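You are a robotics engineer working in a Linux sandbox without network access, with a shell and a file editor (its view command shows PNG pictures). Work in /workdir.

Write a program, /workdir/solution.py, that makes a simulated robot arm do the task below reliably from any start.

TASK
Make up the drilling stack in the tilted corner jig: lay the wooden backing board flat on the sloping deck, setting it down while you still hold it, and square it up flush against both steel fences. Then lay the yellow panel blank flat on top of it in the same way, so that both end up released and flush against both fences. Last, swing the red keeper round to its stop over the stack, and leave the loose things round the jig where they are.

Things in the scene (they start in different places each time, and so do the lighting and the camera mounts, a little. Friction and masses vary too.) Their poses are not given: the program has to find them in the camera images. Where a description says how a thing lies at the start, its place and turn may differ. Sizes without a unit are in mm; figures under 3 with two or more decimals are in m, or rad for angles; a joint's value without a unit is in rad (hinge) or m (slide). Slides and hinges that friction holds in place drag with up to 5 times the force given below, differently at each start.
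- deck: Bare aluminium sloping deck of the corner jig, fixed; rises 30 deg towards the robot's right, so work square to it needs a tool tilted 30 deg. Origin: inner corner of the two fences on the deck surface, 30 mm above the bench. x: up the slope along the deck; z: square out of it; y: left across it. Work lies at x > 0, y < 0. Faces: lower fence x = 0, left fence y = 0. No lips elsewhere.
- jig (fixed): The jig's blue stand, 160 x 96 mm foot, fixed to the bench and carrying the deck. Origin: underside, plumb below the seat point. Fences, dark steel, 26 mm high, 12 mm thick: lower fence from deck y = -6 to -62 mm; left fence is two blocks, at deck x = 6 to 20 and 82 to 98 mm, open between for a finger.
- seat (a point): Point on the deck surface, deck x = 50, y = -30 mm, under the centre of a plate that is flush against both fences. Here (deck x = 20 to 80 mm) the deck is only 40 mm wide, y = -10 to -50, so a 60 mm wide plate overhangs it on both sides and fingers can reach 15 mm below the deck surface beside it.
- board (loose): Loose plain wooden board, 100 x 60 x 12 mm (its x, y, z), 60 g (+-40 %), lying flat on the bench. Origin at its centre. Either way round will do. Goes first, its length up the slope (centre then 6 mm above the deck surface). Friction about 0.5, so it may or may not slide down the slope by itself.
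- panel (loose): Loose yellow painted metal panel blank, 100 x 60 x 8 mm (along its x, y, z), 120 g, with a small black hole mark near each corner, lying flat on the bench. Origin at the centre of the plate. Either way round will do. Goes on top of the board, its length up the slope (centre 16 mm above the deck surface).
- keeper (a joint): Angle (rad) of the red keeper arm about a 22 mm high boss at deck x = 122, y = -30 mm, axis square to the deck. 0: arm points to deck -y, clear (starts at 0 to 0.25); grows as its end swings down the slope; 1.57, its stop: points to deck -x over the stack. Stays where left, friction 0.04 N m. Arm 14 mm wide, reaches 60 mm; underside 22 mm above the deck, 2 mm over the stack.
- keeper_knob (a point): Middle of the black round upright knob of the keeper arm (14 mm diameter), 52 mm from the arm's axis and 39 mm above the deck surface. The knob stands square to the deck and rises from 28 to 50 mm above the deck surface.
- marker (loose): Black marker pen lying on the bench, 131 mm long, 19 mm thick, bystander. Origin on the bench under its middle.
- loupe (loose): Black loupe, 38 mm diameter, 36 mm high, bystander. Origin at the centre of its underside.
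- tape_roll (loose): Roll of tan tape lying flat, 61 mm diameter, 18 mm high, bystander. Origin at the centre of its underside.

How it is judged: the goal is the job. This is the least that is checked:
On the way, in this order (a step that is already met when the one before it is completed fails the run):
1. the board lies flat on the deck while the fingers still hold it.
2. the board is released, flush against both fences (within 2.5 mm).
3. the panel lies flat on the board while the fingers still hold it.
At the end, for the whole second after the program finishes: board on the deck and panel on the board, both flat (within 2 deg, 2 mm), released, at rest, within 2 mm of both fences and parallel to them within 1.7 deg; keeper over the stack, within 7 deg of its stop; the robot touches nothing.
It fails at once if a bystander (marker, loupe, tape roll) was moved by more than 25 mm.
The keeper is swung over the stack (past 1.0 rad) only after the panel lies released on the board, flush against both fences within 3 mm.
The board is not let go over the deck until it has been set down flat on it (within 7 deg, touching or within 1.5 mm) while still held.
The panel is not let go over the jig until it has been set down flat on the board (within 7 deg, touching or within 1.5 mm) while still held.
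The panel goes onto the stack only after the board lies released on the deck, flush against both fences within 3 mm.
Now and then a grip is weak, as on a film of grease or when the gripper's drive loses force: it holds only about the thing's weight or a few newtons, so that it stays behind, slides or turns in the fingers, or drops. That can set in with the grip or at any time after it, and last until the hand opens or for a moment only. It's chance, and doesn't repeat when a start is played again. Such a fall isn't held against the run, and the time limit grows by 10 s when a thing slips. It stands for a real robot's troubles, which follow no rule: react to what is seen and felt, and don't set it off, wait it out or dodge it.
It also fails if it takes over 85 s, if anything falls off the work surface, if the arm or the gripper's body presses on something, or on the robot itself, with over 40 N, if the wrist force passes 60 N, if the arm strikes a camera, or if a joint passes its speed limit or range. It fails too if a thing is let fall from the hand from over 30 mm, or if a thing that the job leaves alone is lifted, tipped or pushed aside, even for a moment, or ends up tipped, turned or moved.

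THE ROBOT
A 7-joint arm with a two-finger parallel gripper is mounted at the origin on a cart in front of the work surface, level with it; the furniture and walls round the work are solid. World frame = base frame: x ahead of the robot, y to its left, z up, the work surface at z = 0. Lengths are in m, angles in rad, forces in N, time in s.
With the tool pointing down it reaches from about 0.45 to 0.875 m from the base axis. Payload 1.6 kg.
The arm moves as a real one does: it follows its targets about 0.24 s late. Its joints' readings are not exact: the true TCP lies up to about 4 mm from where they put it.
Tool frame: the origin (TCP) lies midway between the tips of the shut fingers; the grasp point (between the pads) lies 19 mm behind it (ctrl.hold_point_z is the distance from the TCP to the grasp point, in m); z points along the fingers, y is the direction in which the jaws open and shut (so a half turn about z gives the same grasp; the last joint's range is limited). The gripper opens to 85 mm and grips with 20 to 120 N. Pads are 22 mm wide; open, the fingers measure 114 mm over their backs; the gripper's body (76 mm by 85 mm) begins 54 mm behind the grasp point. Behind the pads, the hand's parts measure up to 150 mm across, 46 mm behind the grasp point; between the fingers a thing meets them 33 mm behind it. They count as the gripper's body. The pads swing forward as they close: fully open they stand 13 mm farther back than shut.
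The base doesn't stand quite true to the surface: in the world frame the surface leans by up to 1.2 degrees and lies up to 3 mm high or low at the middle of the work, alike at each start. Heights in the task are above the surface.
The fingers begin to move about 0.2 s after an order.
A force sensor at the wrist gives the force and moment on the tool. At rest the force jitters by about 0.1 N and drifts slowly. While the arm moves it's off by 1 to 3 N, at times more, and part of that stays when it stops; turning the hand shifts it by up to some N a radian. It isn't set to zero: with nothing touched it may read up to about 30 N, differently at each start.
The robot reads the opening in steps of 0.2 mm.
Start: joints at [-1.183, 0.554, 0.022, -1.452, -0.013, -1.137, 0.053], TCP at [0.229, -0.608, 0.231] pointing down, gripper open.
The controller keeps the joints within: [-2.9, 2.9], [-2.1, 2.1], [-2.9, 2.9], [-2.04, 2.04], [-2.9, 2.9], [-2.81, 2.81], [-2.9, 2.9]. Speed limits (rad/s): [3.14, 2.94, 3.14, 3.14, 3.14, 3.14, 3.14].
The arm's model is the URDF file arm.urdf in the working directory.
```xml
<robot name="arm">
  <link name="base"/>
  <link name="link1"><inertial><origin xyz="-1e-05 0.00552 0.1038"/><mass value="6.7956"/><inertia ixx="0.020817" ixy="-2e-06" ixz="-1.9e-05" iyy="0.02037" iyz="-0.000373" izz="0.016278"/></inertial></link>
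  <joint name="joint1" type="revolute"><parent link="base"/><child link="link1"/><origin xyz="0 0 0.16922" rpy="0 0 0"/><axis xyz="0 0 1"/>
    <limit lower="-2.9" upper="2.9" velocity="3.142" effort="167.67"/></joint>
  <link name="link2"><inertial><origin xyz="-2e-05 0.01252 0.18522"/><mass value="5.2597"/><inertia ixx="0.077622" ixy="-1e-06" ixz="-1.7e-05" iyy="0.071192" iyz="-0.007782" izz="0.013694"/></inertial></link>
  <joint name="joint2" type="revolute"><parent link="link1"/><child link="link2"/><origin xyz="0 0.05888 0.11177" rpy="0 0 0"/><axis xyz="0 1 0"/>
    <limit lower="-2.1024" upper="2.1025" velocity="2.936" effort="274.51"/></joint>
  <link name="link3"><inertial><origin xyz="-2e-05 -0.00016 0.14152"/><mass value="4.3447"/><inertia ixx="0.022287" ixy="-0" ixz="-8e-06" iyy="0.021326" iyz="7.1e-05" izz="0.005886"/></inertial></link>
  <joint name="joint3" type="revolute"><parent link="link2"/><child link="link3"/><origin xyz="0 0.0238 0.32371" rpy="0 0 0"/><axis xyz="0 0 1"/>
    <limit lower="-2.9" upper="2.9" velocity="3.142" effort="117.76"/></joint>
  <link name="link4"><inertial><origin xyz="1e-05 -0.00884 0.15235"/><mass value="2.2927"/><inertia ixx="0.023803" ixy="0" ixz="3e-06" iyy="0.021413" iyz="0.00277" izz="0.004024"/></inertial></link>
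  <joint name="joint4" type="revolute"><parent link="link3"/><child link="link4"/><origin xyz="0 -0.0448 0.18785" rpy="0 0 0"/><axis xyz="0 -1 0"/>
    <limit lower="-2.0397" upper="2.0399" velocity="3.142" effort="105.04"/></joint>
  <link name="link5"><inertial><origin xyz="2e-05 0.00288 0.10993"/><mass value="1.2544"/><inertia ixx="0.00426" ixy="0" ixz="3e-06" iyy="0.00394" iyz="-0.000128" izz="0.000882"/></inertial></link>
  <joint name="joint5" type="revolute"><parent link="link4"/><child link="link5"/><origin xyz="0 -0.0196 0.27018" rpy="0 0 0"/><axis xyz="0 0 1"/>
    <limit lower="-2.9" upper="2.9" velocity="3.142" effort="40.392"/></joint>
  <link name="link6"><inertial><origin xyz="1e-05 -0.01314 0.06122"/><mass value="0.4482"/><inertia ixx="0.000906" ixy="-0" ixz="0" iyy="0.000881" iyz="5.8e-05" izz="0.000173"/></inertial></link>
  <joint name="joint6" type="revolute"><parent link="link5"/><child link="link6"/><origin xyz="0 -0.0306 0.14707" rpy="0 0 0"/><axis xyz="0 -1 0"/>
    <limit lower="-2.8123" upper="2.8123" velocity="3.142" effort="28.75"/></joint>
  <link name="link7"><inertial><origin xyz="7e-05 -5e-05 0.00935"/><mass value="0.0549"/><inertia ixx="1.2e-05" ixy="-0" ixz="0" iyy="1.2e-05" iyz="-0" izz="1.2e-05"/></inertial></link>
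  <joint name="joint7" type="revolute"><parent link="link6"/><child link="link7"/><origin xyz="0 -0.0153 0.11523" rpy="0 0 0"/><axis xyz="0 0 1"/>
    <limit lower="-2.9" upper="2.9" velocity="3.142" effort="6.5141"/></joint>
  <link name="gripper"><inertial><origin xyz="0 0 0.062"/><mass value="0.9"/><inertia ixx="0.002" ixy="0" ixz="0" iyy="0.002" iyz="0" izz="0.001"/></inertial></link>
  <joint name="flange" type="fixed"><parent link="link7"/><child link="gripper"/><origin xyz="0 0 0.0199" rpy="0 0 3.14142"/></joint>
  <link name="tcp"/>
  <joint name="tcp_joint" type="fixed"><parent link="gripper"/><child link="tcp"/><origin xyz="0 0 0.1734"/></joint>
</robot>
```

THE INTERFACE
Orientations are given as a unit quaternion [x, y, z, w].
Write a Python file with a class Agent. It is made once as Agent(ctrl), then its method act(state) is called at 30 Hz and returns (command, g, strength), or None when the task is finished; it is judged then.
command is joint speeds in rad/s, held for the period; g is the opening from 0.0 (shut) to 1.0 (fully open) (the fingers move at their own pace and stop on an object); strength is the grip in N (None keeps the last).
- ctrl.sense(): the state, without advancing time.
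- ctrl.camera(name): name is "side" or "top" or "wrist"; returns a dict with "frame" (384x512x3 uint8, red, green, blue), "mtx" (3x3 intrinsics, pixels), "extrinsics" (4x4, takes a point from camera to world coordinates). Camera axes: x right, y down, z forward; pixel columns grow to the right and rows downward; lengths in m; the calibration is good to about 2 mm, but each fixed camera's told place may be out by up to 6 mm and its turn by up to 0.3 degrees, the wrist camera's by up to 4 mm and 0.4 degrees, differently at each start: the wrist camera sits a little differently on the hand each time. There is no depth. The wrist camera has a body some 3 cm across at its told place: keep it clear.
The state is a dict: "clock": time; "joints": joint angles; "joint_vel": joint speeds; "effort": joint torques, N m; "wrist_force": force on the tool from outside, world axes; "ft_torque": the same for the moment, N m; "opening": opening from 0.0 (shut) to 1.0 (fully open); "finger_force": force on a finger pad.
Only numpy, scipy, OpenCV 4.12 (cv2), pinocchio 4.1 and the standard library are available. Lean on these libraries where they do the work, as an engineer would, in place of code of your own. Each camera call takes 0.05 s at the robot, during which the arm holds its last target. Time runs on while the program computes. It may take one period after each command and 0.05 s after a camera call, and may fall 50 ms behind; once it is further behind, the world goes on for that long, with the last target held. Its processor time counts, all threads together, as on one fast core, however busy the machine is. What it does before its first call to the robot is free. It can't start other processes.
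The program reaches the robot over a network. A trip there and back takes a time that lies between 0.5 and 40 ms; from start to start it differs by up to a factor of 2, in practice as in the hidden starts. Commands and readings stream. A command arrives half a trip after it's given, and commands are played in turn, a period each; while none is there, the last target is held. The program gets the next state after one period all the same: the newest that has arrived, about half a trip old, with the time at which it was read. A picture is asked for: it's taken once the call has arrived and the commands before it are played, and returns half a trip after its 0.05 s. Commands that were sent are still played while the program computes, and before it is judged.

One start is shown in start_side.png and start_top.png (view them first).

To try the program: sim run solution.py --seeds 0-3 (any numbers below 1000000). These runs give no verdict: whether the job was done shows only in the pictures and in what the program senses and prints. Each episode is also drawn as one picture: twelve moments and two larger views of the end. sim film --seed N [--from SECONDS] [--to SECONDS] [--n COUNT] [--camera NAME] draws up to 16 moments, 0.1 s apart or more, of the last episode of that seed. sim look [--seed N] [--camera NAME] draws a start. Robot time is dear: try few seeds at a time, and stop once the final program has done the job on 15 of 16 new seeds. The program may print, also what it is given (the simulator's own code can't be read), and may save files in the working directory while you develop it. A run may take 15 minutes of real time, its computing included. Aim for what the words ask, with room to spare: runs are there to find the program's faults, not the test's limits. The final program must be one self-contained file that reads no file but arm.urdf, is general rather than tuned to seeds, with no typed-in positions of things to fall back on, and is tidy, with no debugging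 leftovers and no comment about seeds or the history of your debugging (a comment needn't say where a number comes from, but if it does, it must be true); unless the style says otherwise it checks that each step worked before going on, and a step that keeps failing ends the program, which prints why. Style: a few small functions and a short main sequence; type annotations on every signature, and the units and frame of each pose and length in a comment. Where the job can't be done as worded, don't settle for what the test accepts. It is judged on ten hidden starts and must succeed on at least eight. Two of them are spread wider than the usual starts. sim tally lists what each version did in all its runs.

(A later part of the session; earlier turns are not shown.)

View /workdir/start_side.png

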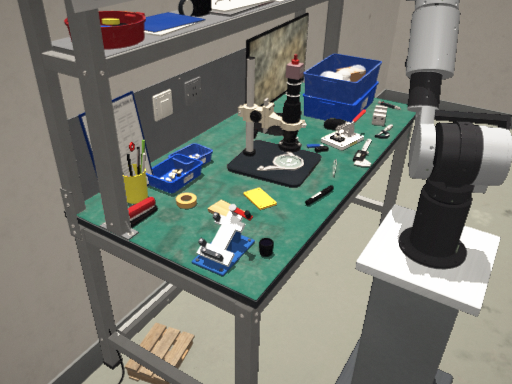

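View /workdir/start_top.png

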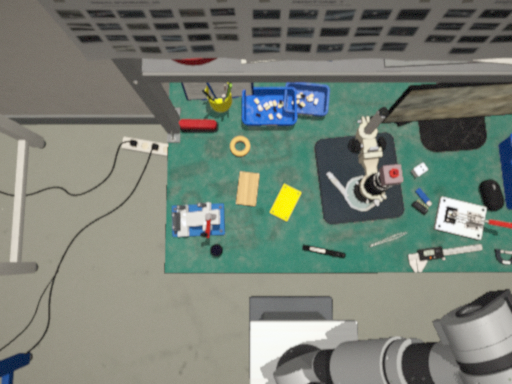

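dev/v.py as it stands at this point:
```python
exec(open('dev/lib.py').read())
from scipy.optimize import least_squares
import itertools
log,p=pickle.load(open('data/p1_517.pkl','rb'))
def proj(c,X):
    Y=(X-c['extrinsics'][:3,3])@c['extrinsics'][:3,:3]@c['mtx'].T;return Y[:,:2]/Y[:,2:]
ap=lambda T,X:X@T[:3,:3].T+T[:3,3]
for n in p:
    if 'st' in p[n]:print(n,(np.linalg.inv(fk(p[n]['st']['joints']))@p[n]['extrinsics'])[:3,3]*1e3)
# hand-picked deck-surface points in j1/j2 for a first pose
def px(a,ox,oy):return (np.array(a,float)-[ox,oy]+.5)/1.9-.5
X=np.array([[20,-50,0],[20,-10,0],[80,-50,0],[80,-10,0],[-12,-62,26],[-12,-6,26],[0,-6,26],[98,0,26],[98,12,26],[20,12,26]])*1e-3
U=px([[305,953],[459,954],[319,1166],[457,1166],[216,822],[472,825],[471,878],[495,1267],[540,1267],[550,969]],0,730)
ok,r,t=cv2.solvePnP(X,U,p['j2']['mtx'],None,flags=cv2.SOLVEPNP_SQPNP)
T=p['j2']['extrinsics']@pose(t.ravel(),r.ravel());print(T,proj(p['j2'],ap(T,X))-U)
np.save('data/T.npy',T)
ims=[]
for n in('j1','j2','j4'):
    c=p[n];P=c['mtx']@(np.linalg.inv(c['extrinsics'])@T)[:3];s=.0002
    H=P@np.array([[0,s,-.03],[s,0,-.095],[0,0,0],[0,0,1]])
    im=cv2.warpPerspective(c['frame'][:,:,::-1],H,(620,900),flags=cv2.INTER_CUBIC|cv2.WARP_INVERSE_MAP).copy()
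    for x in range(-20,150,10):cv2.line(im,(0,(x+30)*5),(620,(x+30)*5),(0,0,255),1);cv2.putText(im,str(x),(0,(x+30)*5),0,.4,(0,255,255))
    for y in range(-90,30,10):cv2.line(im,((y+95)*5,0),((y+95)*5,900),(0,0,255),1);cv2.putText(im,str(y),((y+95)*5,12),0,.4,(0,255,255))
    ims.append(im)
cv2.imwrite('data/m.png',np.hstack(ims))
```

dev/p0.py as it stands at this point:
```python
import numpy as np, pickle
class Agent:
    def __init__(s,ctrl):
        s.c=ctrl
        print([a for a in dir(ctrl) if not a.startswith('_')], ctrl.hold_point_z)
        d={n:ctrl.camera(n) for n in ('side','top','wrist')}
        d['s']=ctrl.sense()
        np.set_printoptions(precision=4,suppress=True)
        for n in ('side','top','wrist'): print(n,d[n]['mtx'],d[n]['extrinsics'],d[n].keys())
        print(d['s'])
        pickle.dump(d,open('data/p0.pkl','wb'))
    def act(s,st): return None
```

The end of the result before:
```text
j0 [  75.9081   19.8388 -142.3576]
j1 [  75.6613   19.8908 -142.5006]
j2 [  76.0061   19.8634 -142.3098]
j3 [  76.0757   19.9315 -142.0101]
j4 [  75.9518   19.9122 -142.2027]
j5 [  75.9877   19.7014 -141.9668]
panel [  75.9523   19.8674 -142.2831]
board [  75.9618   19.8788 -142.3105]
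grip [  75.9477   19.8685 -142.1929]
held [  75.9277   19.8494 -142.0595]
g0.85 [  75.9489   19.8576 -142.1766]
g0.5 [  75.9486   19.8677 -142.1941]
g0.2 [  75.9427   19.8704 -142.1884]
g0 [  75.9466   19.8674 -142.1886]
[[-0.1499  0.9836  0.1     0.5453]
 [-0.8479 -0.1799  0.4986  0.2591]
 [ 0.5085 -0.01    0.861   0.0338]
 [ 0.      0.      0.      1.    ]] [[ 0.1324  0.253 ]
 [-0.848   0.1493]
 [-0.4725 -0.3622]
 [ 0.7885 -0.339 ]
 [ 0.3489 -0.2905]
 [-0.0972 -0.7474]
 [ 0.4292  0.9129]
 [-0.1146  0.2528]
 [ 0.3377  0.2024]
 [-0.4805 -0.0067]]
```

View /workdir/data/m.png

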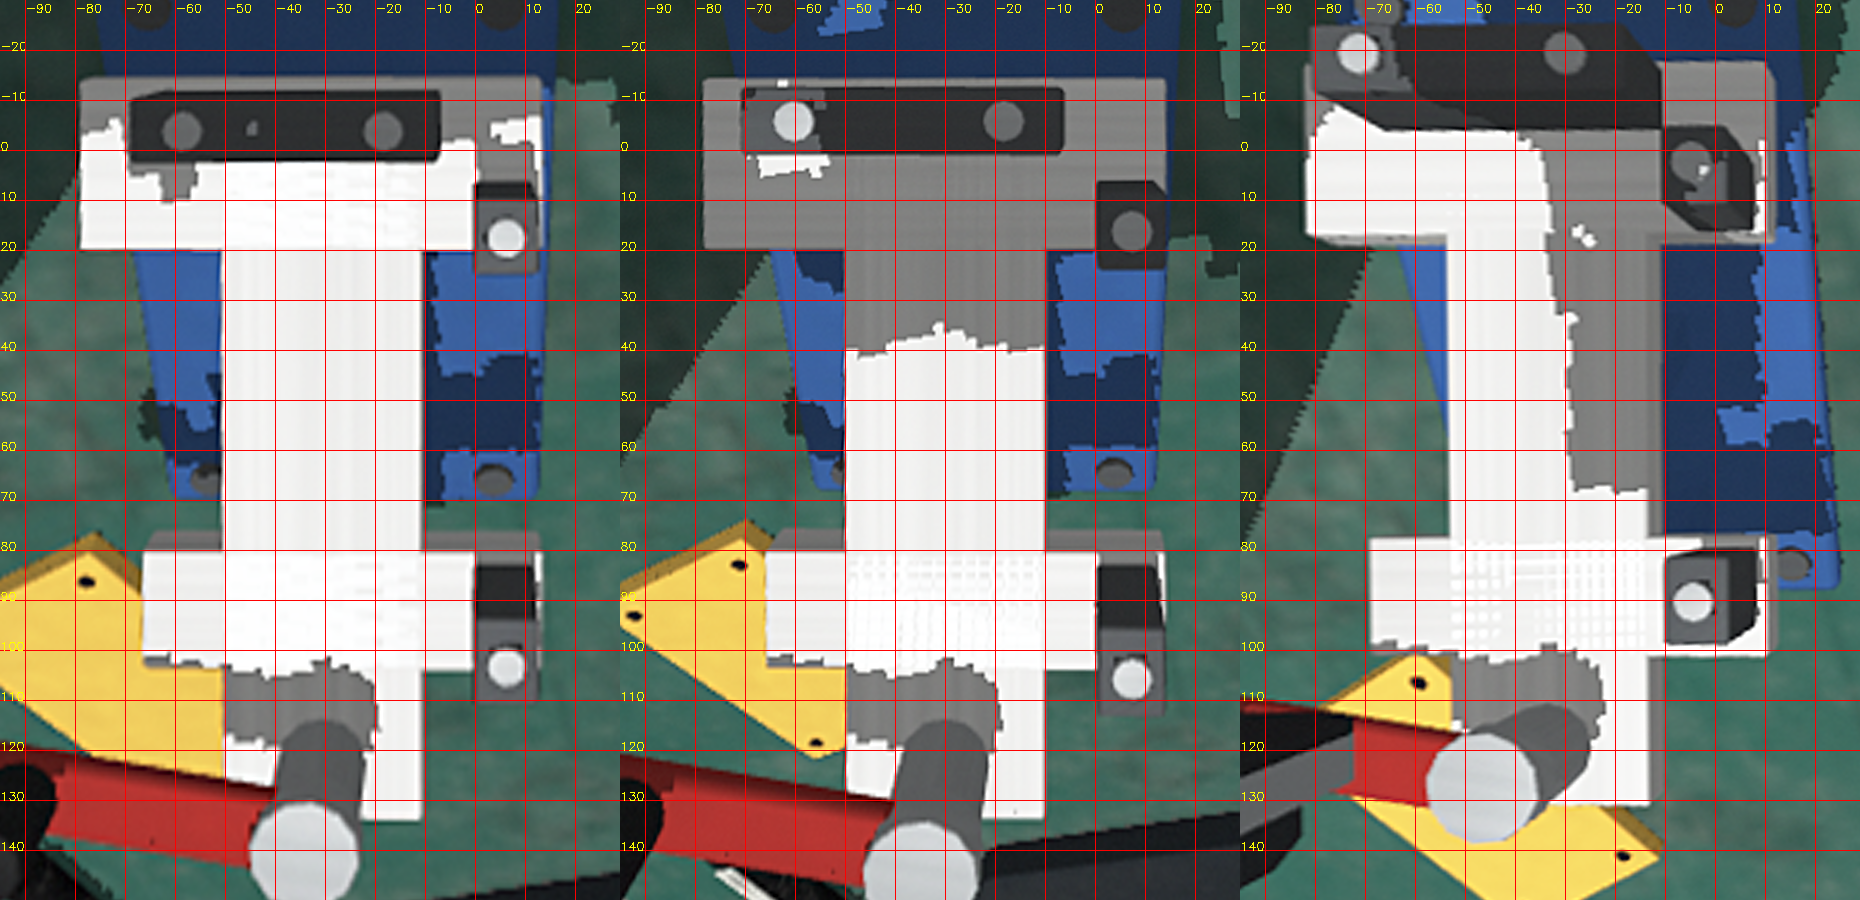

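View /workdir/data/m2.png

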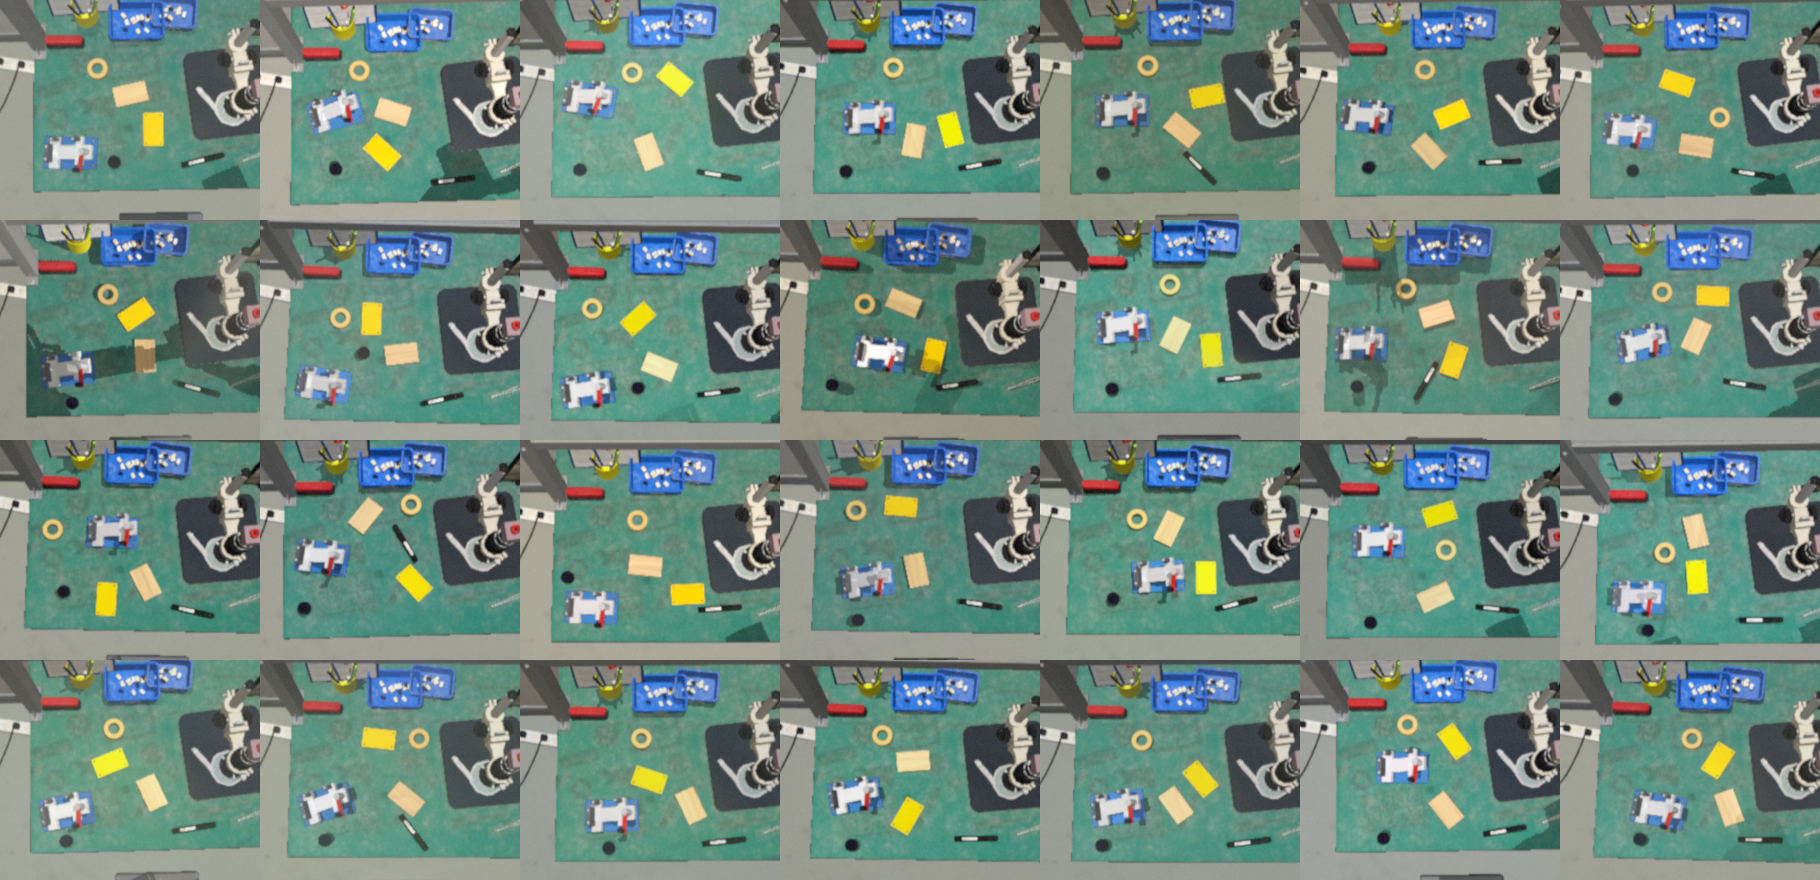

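```bash
cd /workdir; cat > dev/c.py <<'E'
exec(open('dev/lib.py').read())
c=pickle.load(open('data/p0.pkl','rb'))['top']
def ch(a):
    a=np.array(a,float);s=a.sum();return '%3d,%3d,%3d rb%+.2f yl%+.2f gr%+.2f'%(*a,(a[0]-a[2])/s,(min(a[:2])-a[2])/s,(a[1]-a[0])/s)
for s in range(1,41):
    c['frame']=cv2.imread(f'data/top_{s}.png')[:,:,::-1].copy();o=rough(c);im=ortho(c,.01)
    at=lambda x,y:np.median(im[int((y+.1)/.002)-4:int((y+.1)/.002)+5,int((x-.28)/.002)-4:int((x-.28)/.002)+5].reshape(-1,3),0)
    print(s,'B',ch(at(*o['board'][1:3])),'P',ch(at(*o['panel'][1:3])),'D',ch(at(*o['jig'][1:3])),'G',ch(np.median(im[40:220,20:200].reshape(-1,3),0)),'%.3f %.3f %.3f'%tuple(o[k][0] for k in o))
log,p=pickle.load(open('data/p1_517.pkl','rb'))
for n,pts in dict(panel=[(220,160),(190,280),(100,40),(100,200)],board=[(230,150),(200,250)],j2=[(200,80),(200,200),(180,65),(200,20),(260,140),(130,310),(110,250),(380,270)],top=[(257,148),(288,228),(240,196),(200,180)]).items():
    for u,v in pts:print(n,ch(np.median(p[n]['frame'][v-2:v+3,u-2:u+3].reshape(-1,3),0)))
E
python3 dev/c.py
```

```text
1 B 253,218,155 rb+0.16 yl+0.10 gr-0.06 P 255,239,  1 rb+0.51 yl+0.48 gr-0.03 D 207,207,195 rb+0.02 yl+0.02 gr+0.00 G  89,141,119 rb-0.09 yl-0.09 gr+0.15 0.010 0.001 0.019
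2 B 245,210,153 rb+0.15 yl+0.09 gr-0.06 P 240,199, 10 rb+0.51 yl+0.42 gr-0.09 D 228,227,224 rb+0.01 yl+0.00 gr-0.00 G  88,140,121 rb-0.09 yl-0.09 gr+0.15 0.005 0.002 0.009
3 B 255,222, 19 rb+0.48 yl+0.41 gr-0.07 P 255,222, 19 rb+0.48 yl+0.41 gr-0.07 D 214,213,212 rb+0.00 yl+0.00 gr-0.00 G  95,150,134 rb-0.10 yl-0.10 gr+0.15 0.004 0.008 0.011
4 B 239,216,162 rb+0.12 yl+0.09 gr-0.04 P 239,240, 13 rb+0.46 yl+0.46 gr+0.00 D 239,240,240 rb-0.00 yl-0.00 gr+0.00 G 100,156,136 rb-0.09 yl-0.09 gr+0.14 0.006 0.004 0.015
5 B 243,223,168 rb+0.12 yl+0.09 gr-0.03 P 243,245, 20 rb+0.44 yl+0.44 gr+0.00 D 232,231,225 rb+0.01 yl+0.01 gr-0.00 G 103,159,137 rb-0.09 yl-0.09 gr+0.14 0.002 0.007 0.015
6 B 227,215,167 rb+0.10 yl+0.08 gr-0.02 P 227,226, 50 rb+0.35 yl+0.35 gr-0.00 D 219,219,219 rb+0.00 yl+0.00 gr+0.00 G  95,146,129 rb-0.09 yl-0.09 gr+0.14 0.004 0.009 0.014
7 B 237,211,154 rb+0.14 yl+0.09 gr-0.04 P 237,225,  2 rb+0.51 yl+0.48 gr-0.03 D 214,214,213 rb+0.00 yl+0.00 gr+0.00 G  85,141,123 rb-0.11 yl-0.11 gr+0.16 0.007 0.001 0.017
8 B 238,227,169 rb+0.11 yl+0.09 gr-0.02 P 237,235,  8 rb+0.48 yl+0.47 gr-0.00 D 237,240,233 rb+0.01 yl+0.01 gr+0.00 G 102,157,132 rb-0.08 yl-0.08 gr+0.14 0.002 0.004 0.027
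9 B 240,211,157 rb+0.14 yl+0.09 gr-0.05 P 240,227, 12 rb+0.48 yl+0.45 gr-0.03 D 219,214,210 rb+0.01 yl+0.01 gr-0.01 G  91,144,126 rb-0.10 yl-0.10 gr+0.15 0.003 0.004 0.016
10 B 247,210,156 rb+0.15 yl+0.09 gr-0.06 P 255,237, 29 rb+0.43 yl+0.40 gr-0.03 D 221,218,216 rb+0.01 yl+0.00 gr-0.00 G 102,147,127 rb-0.07 yl-0.07 gr+0.12 0.006 0.004 0.013
11 B 250,215, 13 rb+0.50 yl+0.42 gr-0.07 P 250,215, 12 rb+0.50 yl+0.43 gr-0.07 D 239,237,233 rb+0.01 yl+0.01 gr-0.00 G  87,137,121 rb-0.10 yl-0.10 gr+0.14 0.009 0.001 0.013
12 B 242,209,159 rb+0.14 yl+0.08 gr-0.05 P 252,251, 19 rb+0.45 yl+0.44 gr-0.00 D 239,240,241 rb-0.00 yl-0.00 gr+0.00 G  95,151,133 rb-0.10 yl-0.10 gr+0.15 0.001 0.010 0.016
13 B 252,221, 39 rb+0.42 yl+0.36 gr-0.06 P 252,221, 39 rb+0.42 yl+0.36 gr-0.06 D 219,223,220 rb-0.00 yl-0.00 gr+0.01 G  97,146,128 rb-0.08 yl-0.08 gr+0.13 0.006 0.006 0.010
14 B 253,220,165 rb+0.14 yl+0.09 gr-0.05 P 255,229,  9 rb+0.50 yl+0.45 gr-0.05 D 223,222,221 rb+0.00 yl+0.00 gr-0.00 G 102,153,134 rb-0.08 yl-0.08 gr+0.13 0.007 0.001 0.018
15 B 247,227,175 rb+0.11 yl+0.08 gr-0.03 P 247,247, 62 rb+0.33 yl+0.33 gr+0.00 D 233,227,224 rb+0.01 yl+0.00 gr-0.01 G 113,167,146 rb-0.08 yl-0.08 gr+0.13 0.005 0.008 0.057
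16 B 243,217,157 rb+0.14 yl+0.10 gr-0.04 P 243,243,  6 rb+0.48 yl+0.48 gr+0.00 D 222,220,217 rb+0.01 yl+0.00 gr-0.00 G  94,151,132 rb-0.10 yl-0.10 gr+0.15 0.003 0.005 0.010
17 B 231,193,135 rb+0.17 yl+0.10 gr-0.07 P 235,208, 26 rb+0.45 yl+0.39 gr-0.06 D 209,207,198 rb+0.02 yl+0.01 gr-0.00 G  91,134,111 rb-0.06 yl-0.06 gr+0.13 0.009 0.001 0.012
18 B 226,196,141 rb+0.15 yl+0.10 gr-0.05 P 255,227, 10 rb+0.50 yl+0.44 gr-0.06 D  64,120,205 rb-0.36 yl-0.36 gr+0.14 G  93,144,125 rb-0.09 yl-0.09 gr+0.14 0.003 0.004 0.082
19 B 229,193,143 rb+0.15 yl+0.09 gr-0.06 P 250,216, 26 rb+0.46 yl+0.39 gr-0.07 D 218,217,217 rb+0.00 yl+0.00 gr-0.00 G  94,144,126 rb-0.09 yl-0.09 gr+0.14 0.004 0.006 0.016
20 B 144,119, 83 rb+0.18 yl+0.10 gr-0.07 P 254,216, 22 rb+0.47 yl+0.39 gr-0.08 D 161,158,155 rb+0.01 yl+0.01 gr-0.01 G  82,133,116 rb-0.10 yl-0.10 gr+0.15 0.003 0.001 0.060
21 B 237,203,155 rb+0.14 yl+0.08 gr-0.06 P 250,221, 45 rb+0.40 yl+0.34 gr-0.06 D 210,206,205 rb+0.01 yl+0.00 gr-0.01 G 101,149,133 rb-0.08 yl-0.08 gr+0.13 0.004 0.010 0.013
22 B 241,237,183 rb+0.09 yl+0.08 gr-0.01 P 241,225,  7 rb+0.49 yl+0.46 gr-0.03 D 231,232,229 rb+0.00 yl+0.00 gr+0.00 G  99,154,134 rb-0.09 yl-0.09 gr+0.14 0.002 0.005 0.033
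23 B 218,186,127 rb+0.17 yl+0.11 gr-0.06 P 245,205,  6 rb+0.52 yl+0.44 gr-0.09 D 254,253,248 rb+0.01 yl+0.01 gr-0.00 G  78,125,106 rb-0.09 yl-0.09 gr+0.15 0.006 0.002 0.009
24 B 233,226,168 rb+0.10 yl+0.09 gr-0.01 P 231,230, 38 rb+0.39 yl+0.38 gr-0.00 D 232,231,231 rb+0.00 yl+0.00 gr-0.00 G 100,156,138 rb-0.10 yl-0.10 gr+0.14 0.002 0.006 0.014
25 B 249,213, 39 rb+0.42 yl+0.35 gr-0.07 P 249,214, 39 rb+0.42 yl+0.35 gr-0.07 D 220,218,214 rb+0.01 yl+0.01 gr-0.00 G  95,140,122 rb-0.08 yl-0.08 gr+0.13 0.008 0.004 0.011
26 B 243,213,159 rb+0.14 yl+0.09 gr-0.05 P 250,212, 40 rb+0.42 yl+0.34 gr-0.08 D 221,222,222 rb-0.00 yl-0.00 gr+0.00 G  97,149,133 rb-0.09 yl-0.09 gr+0.14 0.005 0.007 0.028
27 B 229,198,144 rb+0.15 yl+0.09 gr-0.05 P 246,219,  7 rb+0.51 yl+0.45 gr-0.06 D 205,203,203 rb+0.00 yl+0.00 gr-0.00 G  86,140,122 rb-0.10 yl-0.10 gr+0.16 0.003 0.006 0.015
28 B 236,208,156 rb+0.13 yl+0.09 gr-0.05 P 247,227, 12 rb+0.48 yl+0.44 gr-0.04 D 222,224,226 rb-0.01 yl-0.01 gr+0.00 G  86,142,127 rb-0.12 yl-0.12 gr+0.16 0.007 0.003 0.013
29 B 246,209,156 rb+0.15 yl+0.09 gr-0.06 P 255,218,  7 rb+0.52 yl+0.44 gr-0.08 D 232,225,222 rb+0.01 yl+0.00 gr-0.01 G  94,145,125 rb-0.09 yl-0.09 gr+0.14 0.006 0.004 0.021
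30 B 224,194,140 rb+0.15 yl+0.10 gr-0.05 P 236,205, 34 rb+0.43 yl+0.36 gr-0.07 D 148,147,149 rb-0.00 yl-0.00 gr-0.00 G  86,136,122 rb-0.10 yl-0.10 gr+0.15 0.004 0.004 0.009
31 B 244,216,155 rb+0.14 yl+0.10 gr-0.05 P 245,248, 33 rb+0.40 yl+0.40 gr+0.01 D 214,211,209 rb+0.01 yl+0.00 gr-0.00 G  93,149,128 rb-0.09 yl-0.09 gr+0.15 0.003 0.010 0.016
32 B 232,214,164 rb+0.11 yl+0.08 gr-0.03 P 232,222,  9 rb+0.48 yl+0.46 gr-0.02 D 232,231,232 rb+0.00 yl-0.00 gr-0.00 G  92,152,136 rb-0.12 yl-0.12 gr+0.16 0.001 0.005 0.014
33 B 248,218,167 rb+0.13 yl+0.08 gr-0.05 P 248,244, 14 rb+0.46 yl+0.45 gr-0.01 D 192,190,197 rb-0.01 yl-0.01 gr-0.00 G  96,154,140 rb-0.11 yl-0.11 gr+0.15 0.005 0.006 0.011
34 B 245,225,167 rb+0.12 yl+0.09 gr-0.03 P 244,243, 48 rb+0.37 yl+0.36 gr-0.00 D 236,236,230 rb+0.01 yl+0.01 gr+0.00 G 108,155,131 rb-0.06 yl-0.06 gr+0.12 0.005 0.005 0.025
35 B 236,207,154 rb+0.14 yl+0.09 gr-0.05 P 246,218, 54 rb+0.37 yl+0.32 gr-0.05 D 231,231,231 rb+0.00 yl+0.00 gr+0.00 G 104,153,132 rb-0.07 yl-0.07 gr+0.13 0.004 0.007 0.010
36 B 237,217,157 rb+0.13 yl+0.10 gr-0.03 P 237,227, 37 rb+0.40 yl+0.38 gr-0.02 D 224,222,219 rb+0.01 yl+0.00 gr-0.00 G  99,148,127 rb-0.07 yl-0.07 gr+0.13 0.004 0.007 0.014
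37 B 240,223,166 rb+0.12 yl+0.09 gr-0.03 P 240,221,  8 rb+0.49 yl+0.45 gr-0.04 D 235,236,234 rb+0.00 yl+0.00 gr+0.00 G  93,148,128 rb-0.09 yl-0.09 gr+0.15 0.003 0.006 0.010
38 B 238,214,160 rb+0.13 yl+0.09 gr-0.04 P 237,217, 35 rb+0.41 yl+0.37 gr-0.04 D 220,221,219 rb+0.00 yl+0.00 gr+0.00 G  97,148,130 rb-0.09 yl-0.09 gr+0.14 0.006 0.004 0.017
39 B 246,214,161 rb+0.14 yl+0.09 gr-0.05 P 245,228, 17 rb+0.47 yl+0.43 gr-0.03 D 241,234,237 rb+0.01 yl-0.00 gr-0.01 G  97,153,135 rb-0.10 yl-0.10 gr+0.15 0.004 0.004 0.012
40 B 242,212,161 rb+0.13 yl+0.08 gr-0.05 P 247,219, 31 rb+0.43 yl+0.38 gr-0.06 D 221,221,221 rb+0.00 yl+0.00 gr+0.00 G  96,149,131 rb-0.09 yl-0.09 gr+0.14 0.007 0.003 0.012
panel 195,158, 74 rb+0.28 yl+0.20 gr-0.09
panel 255,254,148 rb+0.16 yl+0.16 gr-0.00
panel  95,151,135 rb-0.10 yl-0.10 gr+0.15
panel  61, 84, 77 rb-0.07 yl-0.07 gr+0.10
board 243,214,164 rb+0.13 yl+0.08 gr-0.05
board 140,114, 88 rb+0.15 yl+0.08 gr-0.08
j2 130,130,129 rb+0.00 yl+0.00 gr+0.00
j2 238,239,237 rb+0.00 yl+0.00 gr+0.00
j2  47, 49, 50 rb-0.02 yl-0.02 gr+0.01
j2  32, 52, 83 rb-0.31 yl-0.31 gr+0.12
j2  59, 97,160 rb-0.32 yl-0.32 gr+0.12
j2 180, 54, 50 rb+0.46 yl+0.01 gr-0.44
j2 244,213, 98 rb+0.26 yl+0.21 gr-0.06
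j2 128,107, 69 rb+0.19 yl+0.12 gr-0.07
top 235,198,151 rb+0.14 yl+0.08 gr-0.06
top 255,238, 14 rb+0.48 yl+0.44 gr-0.03
top 241,238,233 rb+0.01 yl+0.01 gr-0.00
top  90,149,132 rb-0.11 yl-0.11 gr+0.16
```

```bash
cd /workdir; cat > dev/v2.py <<'E'
exec(open('dev/lib.py').read())
from scipy.optimize import least_squares
import itertools,time
log,p=pickle.load(open('data/p1_517.pkl','rb'))
def proj(c,X,E):
    Y=(X-E[:3,3])@E[:3,:3]@c['mtx'].T;return Y[:,:2]/Y[:,2:]
ap=lambda T,X:X@T[:3,:3].T+T[:3,3]
ramp=lambda x,a,b:np.clip((x-a)/(b-a),0,1)
def scores(im):
    r,g,b=cv2.split(im.astype(np.float32));s=r+g+b+1
    ch=(np.maximum(np.maximum(r,g),b)-np.minimum(np.minimum(r,g),b))/s
    return dict(deck=ramp(ch,.09,.02),foot=ramp((b-g)/s,0,.14))
for n in p:p[n]['sc']=scores(p[n]['frame'])
C=np.array(list(itertools.product((0,1),repeat=3)))
FOOT=pose((.05,-.03,0))@pose(r=(0,np.pi/6,0))@pose((0,0,-.055))
names='x0 y0 y1 x2 y2 x3 th fx0 fx1 fy0 fy1 fz'.split()
m0=np.array([-14,-78,14,104,-66,134,-8,-80,80,-48,48,6.])
def boxes(m):
    x0,y0,y1,x2,y2,x3,th,fx0,fx1,fy0,fy1,fz=m
    B=lambda lo,hi:(np.array(lo)+C*(np.array(hi)-lo))*1e-3
    return [('deck',B((x0,y0,th),(20,y1,0))),('deck',B((x0,-50,th),(x3,-10,0))),('deck',B((80,y2,th),(x2,y1,0))),('foot',ap(FOOT,B((fx0,fy0,0),(fx1,fy1,fz))))]
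def match(c,T,bx,R):
    out=[]
    for k,(col,X) in enumerate(bx):
        uv=proj(c,ap(T,X),c['extrinsics']);h=cv2.convexHull(uv.astype(np.float32),returnPoints=False).ravel()
        for i,j in zip(h,np.roll(h,-1)):
            d=uv[j]-uv[i];L=np.linalg.norm(d)
            if L<12:continue
            t=np.arange(4,L-3,4)/L;n=np.array([d[1],-d[0]])/L
            P=proj(c,ap(T,X[i]+t[:,None]*(X[j]-X[i])),c['extrinsics']);o=np.arange(-R-3,R+3.1,.5)
            G=(P[:,None]+o[:,None]*n).astype(np.float32)
            pr=cv2.remap(c['sc'][col],G,None,cv2.INTER_LINEAR,borderMode=cv2.BORDER_REPLICATE)
            ker=np.r_[np.ones(6),0,-np.ones(6)]/6
            g=np.lib.stride_tricks.sliding_window_view(pr,13,axis=1)@ker;oo=o[6:-6]
            b=np.argmax(g*np.exp(-.5*(oo/R/1.5)**2),1);ok=(g[np.arange(len(b)),b]>.5)&(np.abs(oo[b])<R)&(P>3).all(1)&(P<[508,380]).all(1)
            for tt,PP,bb in zip(t[ok],P[ok],b[ok]):out.append((k,i,j,tt,*n,n@PP+oo[bb]))
    return np.array(out)
V=['j0','j1','j2','j3','j4','j5'];T0=np.load('data/T.npy')
def res1(c,T,bx,M,E=None):
    B=np.array([b for _,b in bx]);k,i,j=M[:,:3].T.astype(int);X=B[k,i]+M[:,3:4]*(B[k,j]-B[k,i])
    return (proj(c,ap(T,X),c['extrinsics'] if E is None else E)*M[:,4:6]).sum(1)-M[:,6]
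Ts={n:T0.copy() for n in V};m=m0.copy()
for R in(16,8,4,3,3):
    Ms={n:match(p[n],Ts[n],boxes(m),R) for n in V}
    def f(x):
        bx=boxes(m+x[:12]);return np.concatenate([res1(p[n],Ts[n]@pose(x[12+6*i:15+6*i]*1e-3,x[15+6*i:18+6*i]*1e-2),bx,Ms[n]) for i,n in enumerate(V)]+[(m+x[:12]-m0)*(.2 if R<8 else 5)])
    r=least_squares(f,np.zeros(48),loss='cauchy',f_scale=R/5);x=r.x;m=m+x[:12]
    for i,n in enumerate(V):Ts[n]=Ts[n]@pose(x[12+6*i:15+6*i]*1e-3,x[15+6*i:18+6*i]*1e-2)
    print(R,np.median(np.abs(r.fun)),dict(zip(names,m.round(1).tolist())))
for n in V:
    d=np.linalg.inv(Ts['j2'])@Ts[n];print(n,len(Ms[n]),(ap(d,np.array([.05,-.03,0]))-[.05,-.03,0])*1e3,np.degrees(pin.log3(d[:3,:3])))
print(Ts['j2']@FOOT)
for VV in(V,['j1','j4'],['j2','j4'],['j0','j1','j4']):
    def f(x):
        T=Ts['j2']@pose(x[:3]*1e-3,x[3:6]*1e-2)
        return np.concatenate([res1(p[n],T,boxes(m),Ms[n],p[n]['extrinsics']@pose(x[6:9]*1e-3,x[9:12]*1e-2)) for n in VV]+[x[6:9]/3,x[9:12]/.4])
    r=least_squares(f,np.zeros(12),loss='cauchy');print(VV,r.x,np.median(np.abs(r.fun)))
ims=[]
for n in V:
    im=cv2.resize(p[n]['frame'][:,:,::-1],None,fx=1.5,fy=1.5)
    B=np.array([b for _,b in boxes(m)]);M_=Ms[n];k,i,j=M_[:,:3].T.astype(int);X=B[k,i]+M_[:,3:4]*(B[k,j]-B[k,i])
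    for u,e in zip(proj(p[n],ap(Ts[n],X),p[n]['extrinsics']),res1(p[n],Ts[n],boxes(m),M_)):cv2.circle(im,tuple(((u+.5)*1.5).astype(int).tolist()),1,(0,255,0) if abs(e)<1 else (0,0,255),-1)
    ims.append(im[:,:620])
cv2.imwrite('data/m.png',np.vstack([np.hstack(ims[:3]),np.hstack(ims[3:])]))
E
python3 dev/v2.py
```

View /workdir/data/m.png

```text
16 0.2738659177485303 {'x0': -14.5, 'y0': -78.2, 'y1': 14.1, 'x2': 104.0, 'y2': -66.0, 'x3': 134.2, 'th': -10.6, 'fx0': -74.9, 'fx1': 84.7, 'fy0': -48.2, 'fy1': 47.8, 'fz': 6.2}
8 0.22147036960811306 {'x0': -14.3, 'y0': -78.2, 'y1': 14.1, 'x2': 103.9, 'y2': -66.1, 'x3': 134.2, 'th': -10.5, 'fx0': -74.9, 'fx1': 85.3, 'fy0': -48.1, 'fy1': 47.9, 'fz': 6.1}
4 0.11728428165006477 {'x0': -14.3, 'y0': -78.3, 'y1': 14.1, 'x2': 103.9, 'y2': -66.3, 'x3': 134.3, 'th': -10.4, 'fx0': -74.8, 'fx1': 85.4, 'fy0': -47.9, 'fy1': 47.9, 'fz': 6.7}
3 0.05502275097598641 {'x0': -14.3, 'y0': -78.3, 'y1': 14.1, 'x2': 104.0, 'y2': -66.2, 'x3': 134.3, 'th': -10.4, 'fx0': -74.8, 'fx1': 85.3, 'fy0': -47.8, 'fy1': 47.8, 'fz': 6.9}
3 0.03468102318004185 {'x0': -14.3, 'y0': -78.3, 'y1': 14.1, 'x2': 104.0, 'y2': -66.2, 'x3': 134.3, 'th': -10.3, 'fx0': -74.8, 'fx1': 85.2, 'fy0': -47.8, 'fy1': 47.8, 'fz': 7.0}
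j0 234 [-0.6195 -0.9063 -1.5041] [0.1001 0.3636 0.1848]
j1 286 [ 0.4083 -0.6608 -0.6253] [-0.0232 -0.1143  0.0405]
j2 341 [ 0.  0. -0.] [0. 0. 0.]
j3 209 [-0.1125 -0.3388 -0.1235] [-0.2309  0.2779  0.0965]
j4 279 [-2.5517 -3.4584 -0.0287] [-0.0716  1.1187 -0.1175]
j5 210 [-2.6341 -3.784  -1.4406] [0.0616 1.0484 0.0531]
[[-0.1735  0.9848 -0.0018  0.5084]
 [-0.9848 -0.1735 -0.0047  0.2226]
 [-0.0049  0.001   1.      0.0047]
 [ 0.      0.      0.      1.    ]]
['j0', 'j1', 'j2', 'j3', 'j4', 'j5'] [-2.8282 -0.3898  1.3637  0.5997  0.6868 -0.2644 -2.1909 -1.5707 -1.9221  0.3689  0.7553  0.4891] 0.2246405804985443
['j1', 'j4'] [-2.861  -0.6317 -0.3363  0.7497  1.055   0.0751 -2.095  -0.6954 -0.209   0.9165  0.7464  0.0766] 0.14902182379418605
['j2', 'j4'] [-2.7641 -0.4218 -0.0621  0.6845  0.9307  0.0907 -1.8565 -0.9847 -0.2811  0.8471  0.6937  0.0747] 0.06814731946838037
['j0', 'j1', 'j4'] [-2.792  -0.6372  2.4367  0.6984  1.1617  0.0912 -1.9785 -0.2732 -2.7506  0.776   0.7193  0.0413] 0.13582704854599115
```

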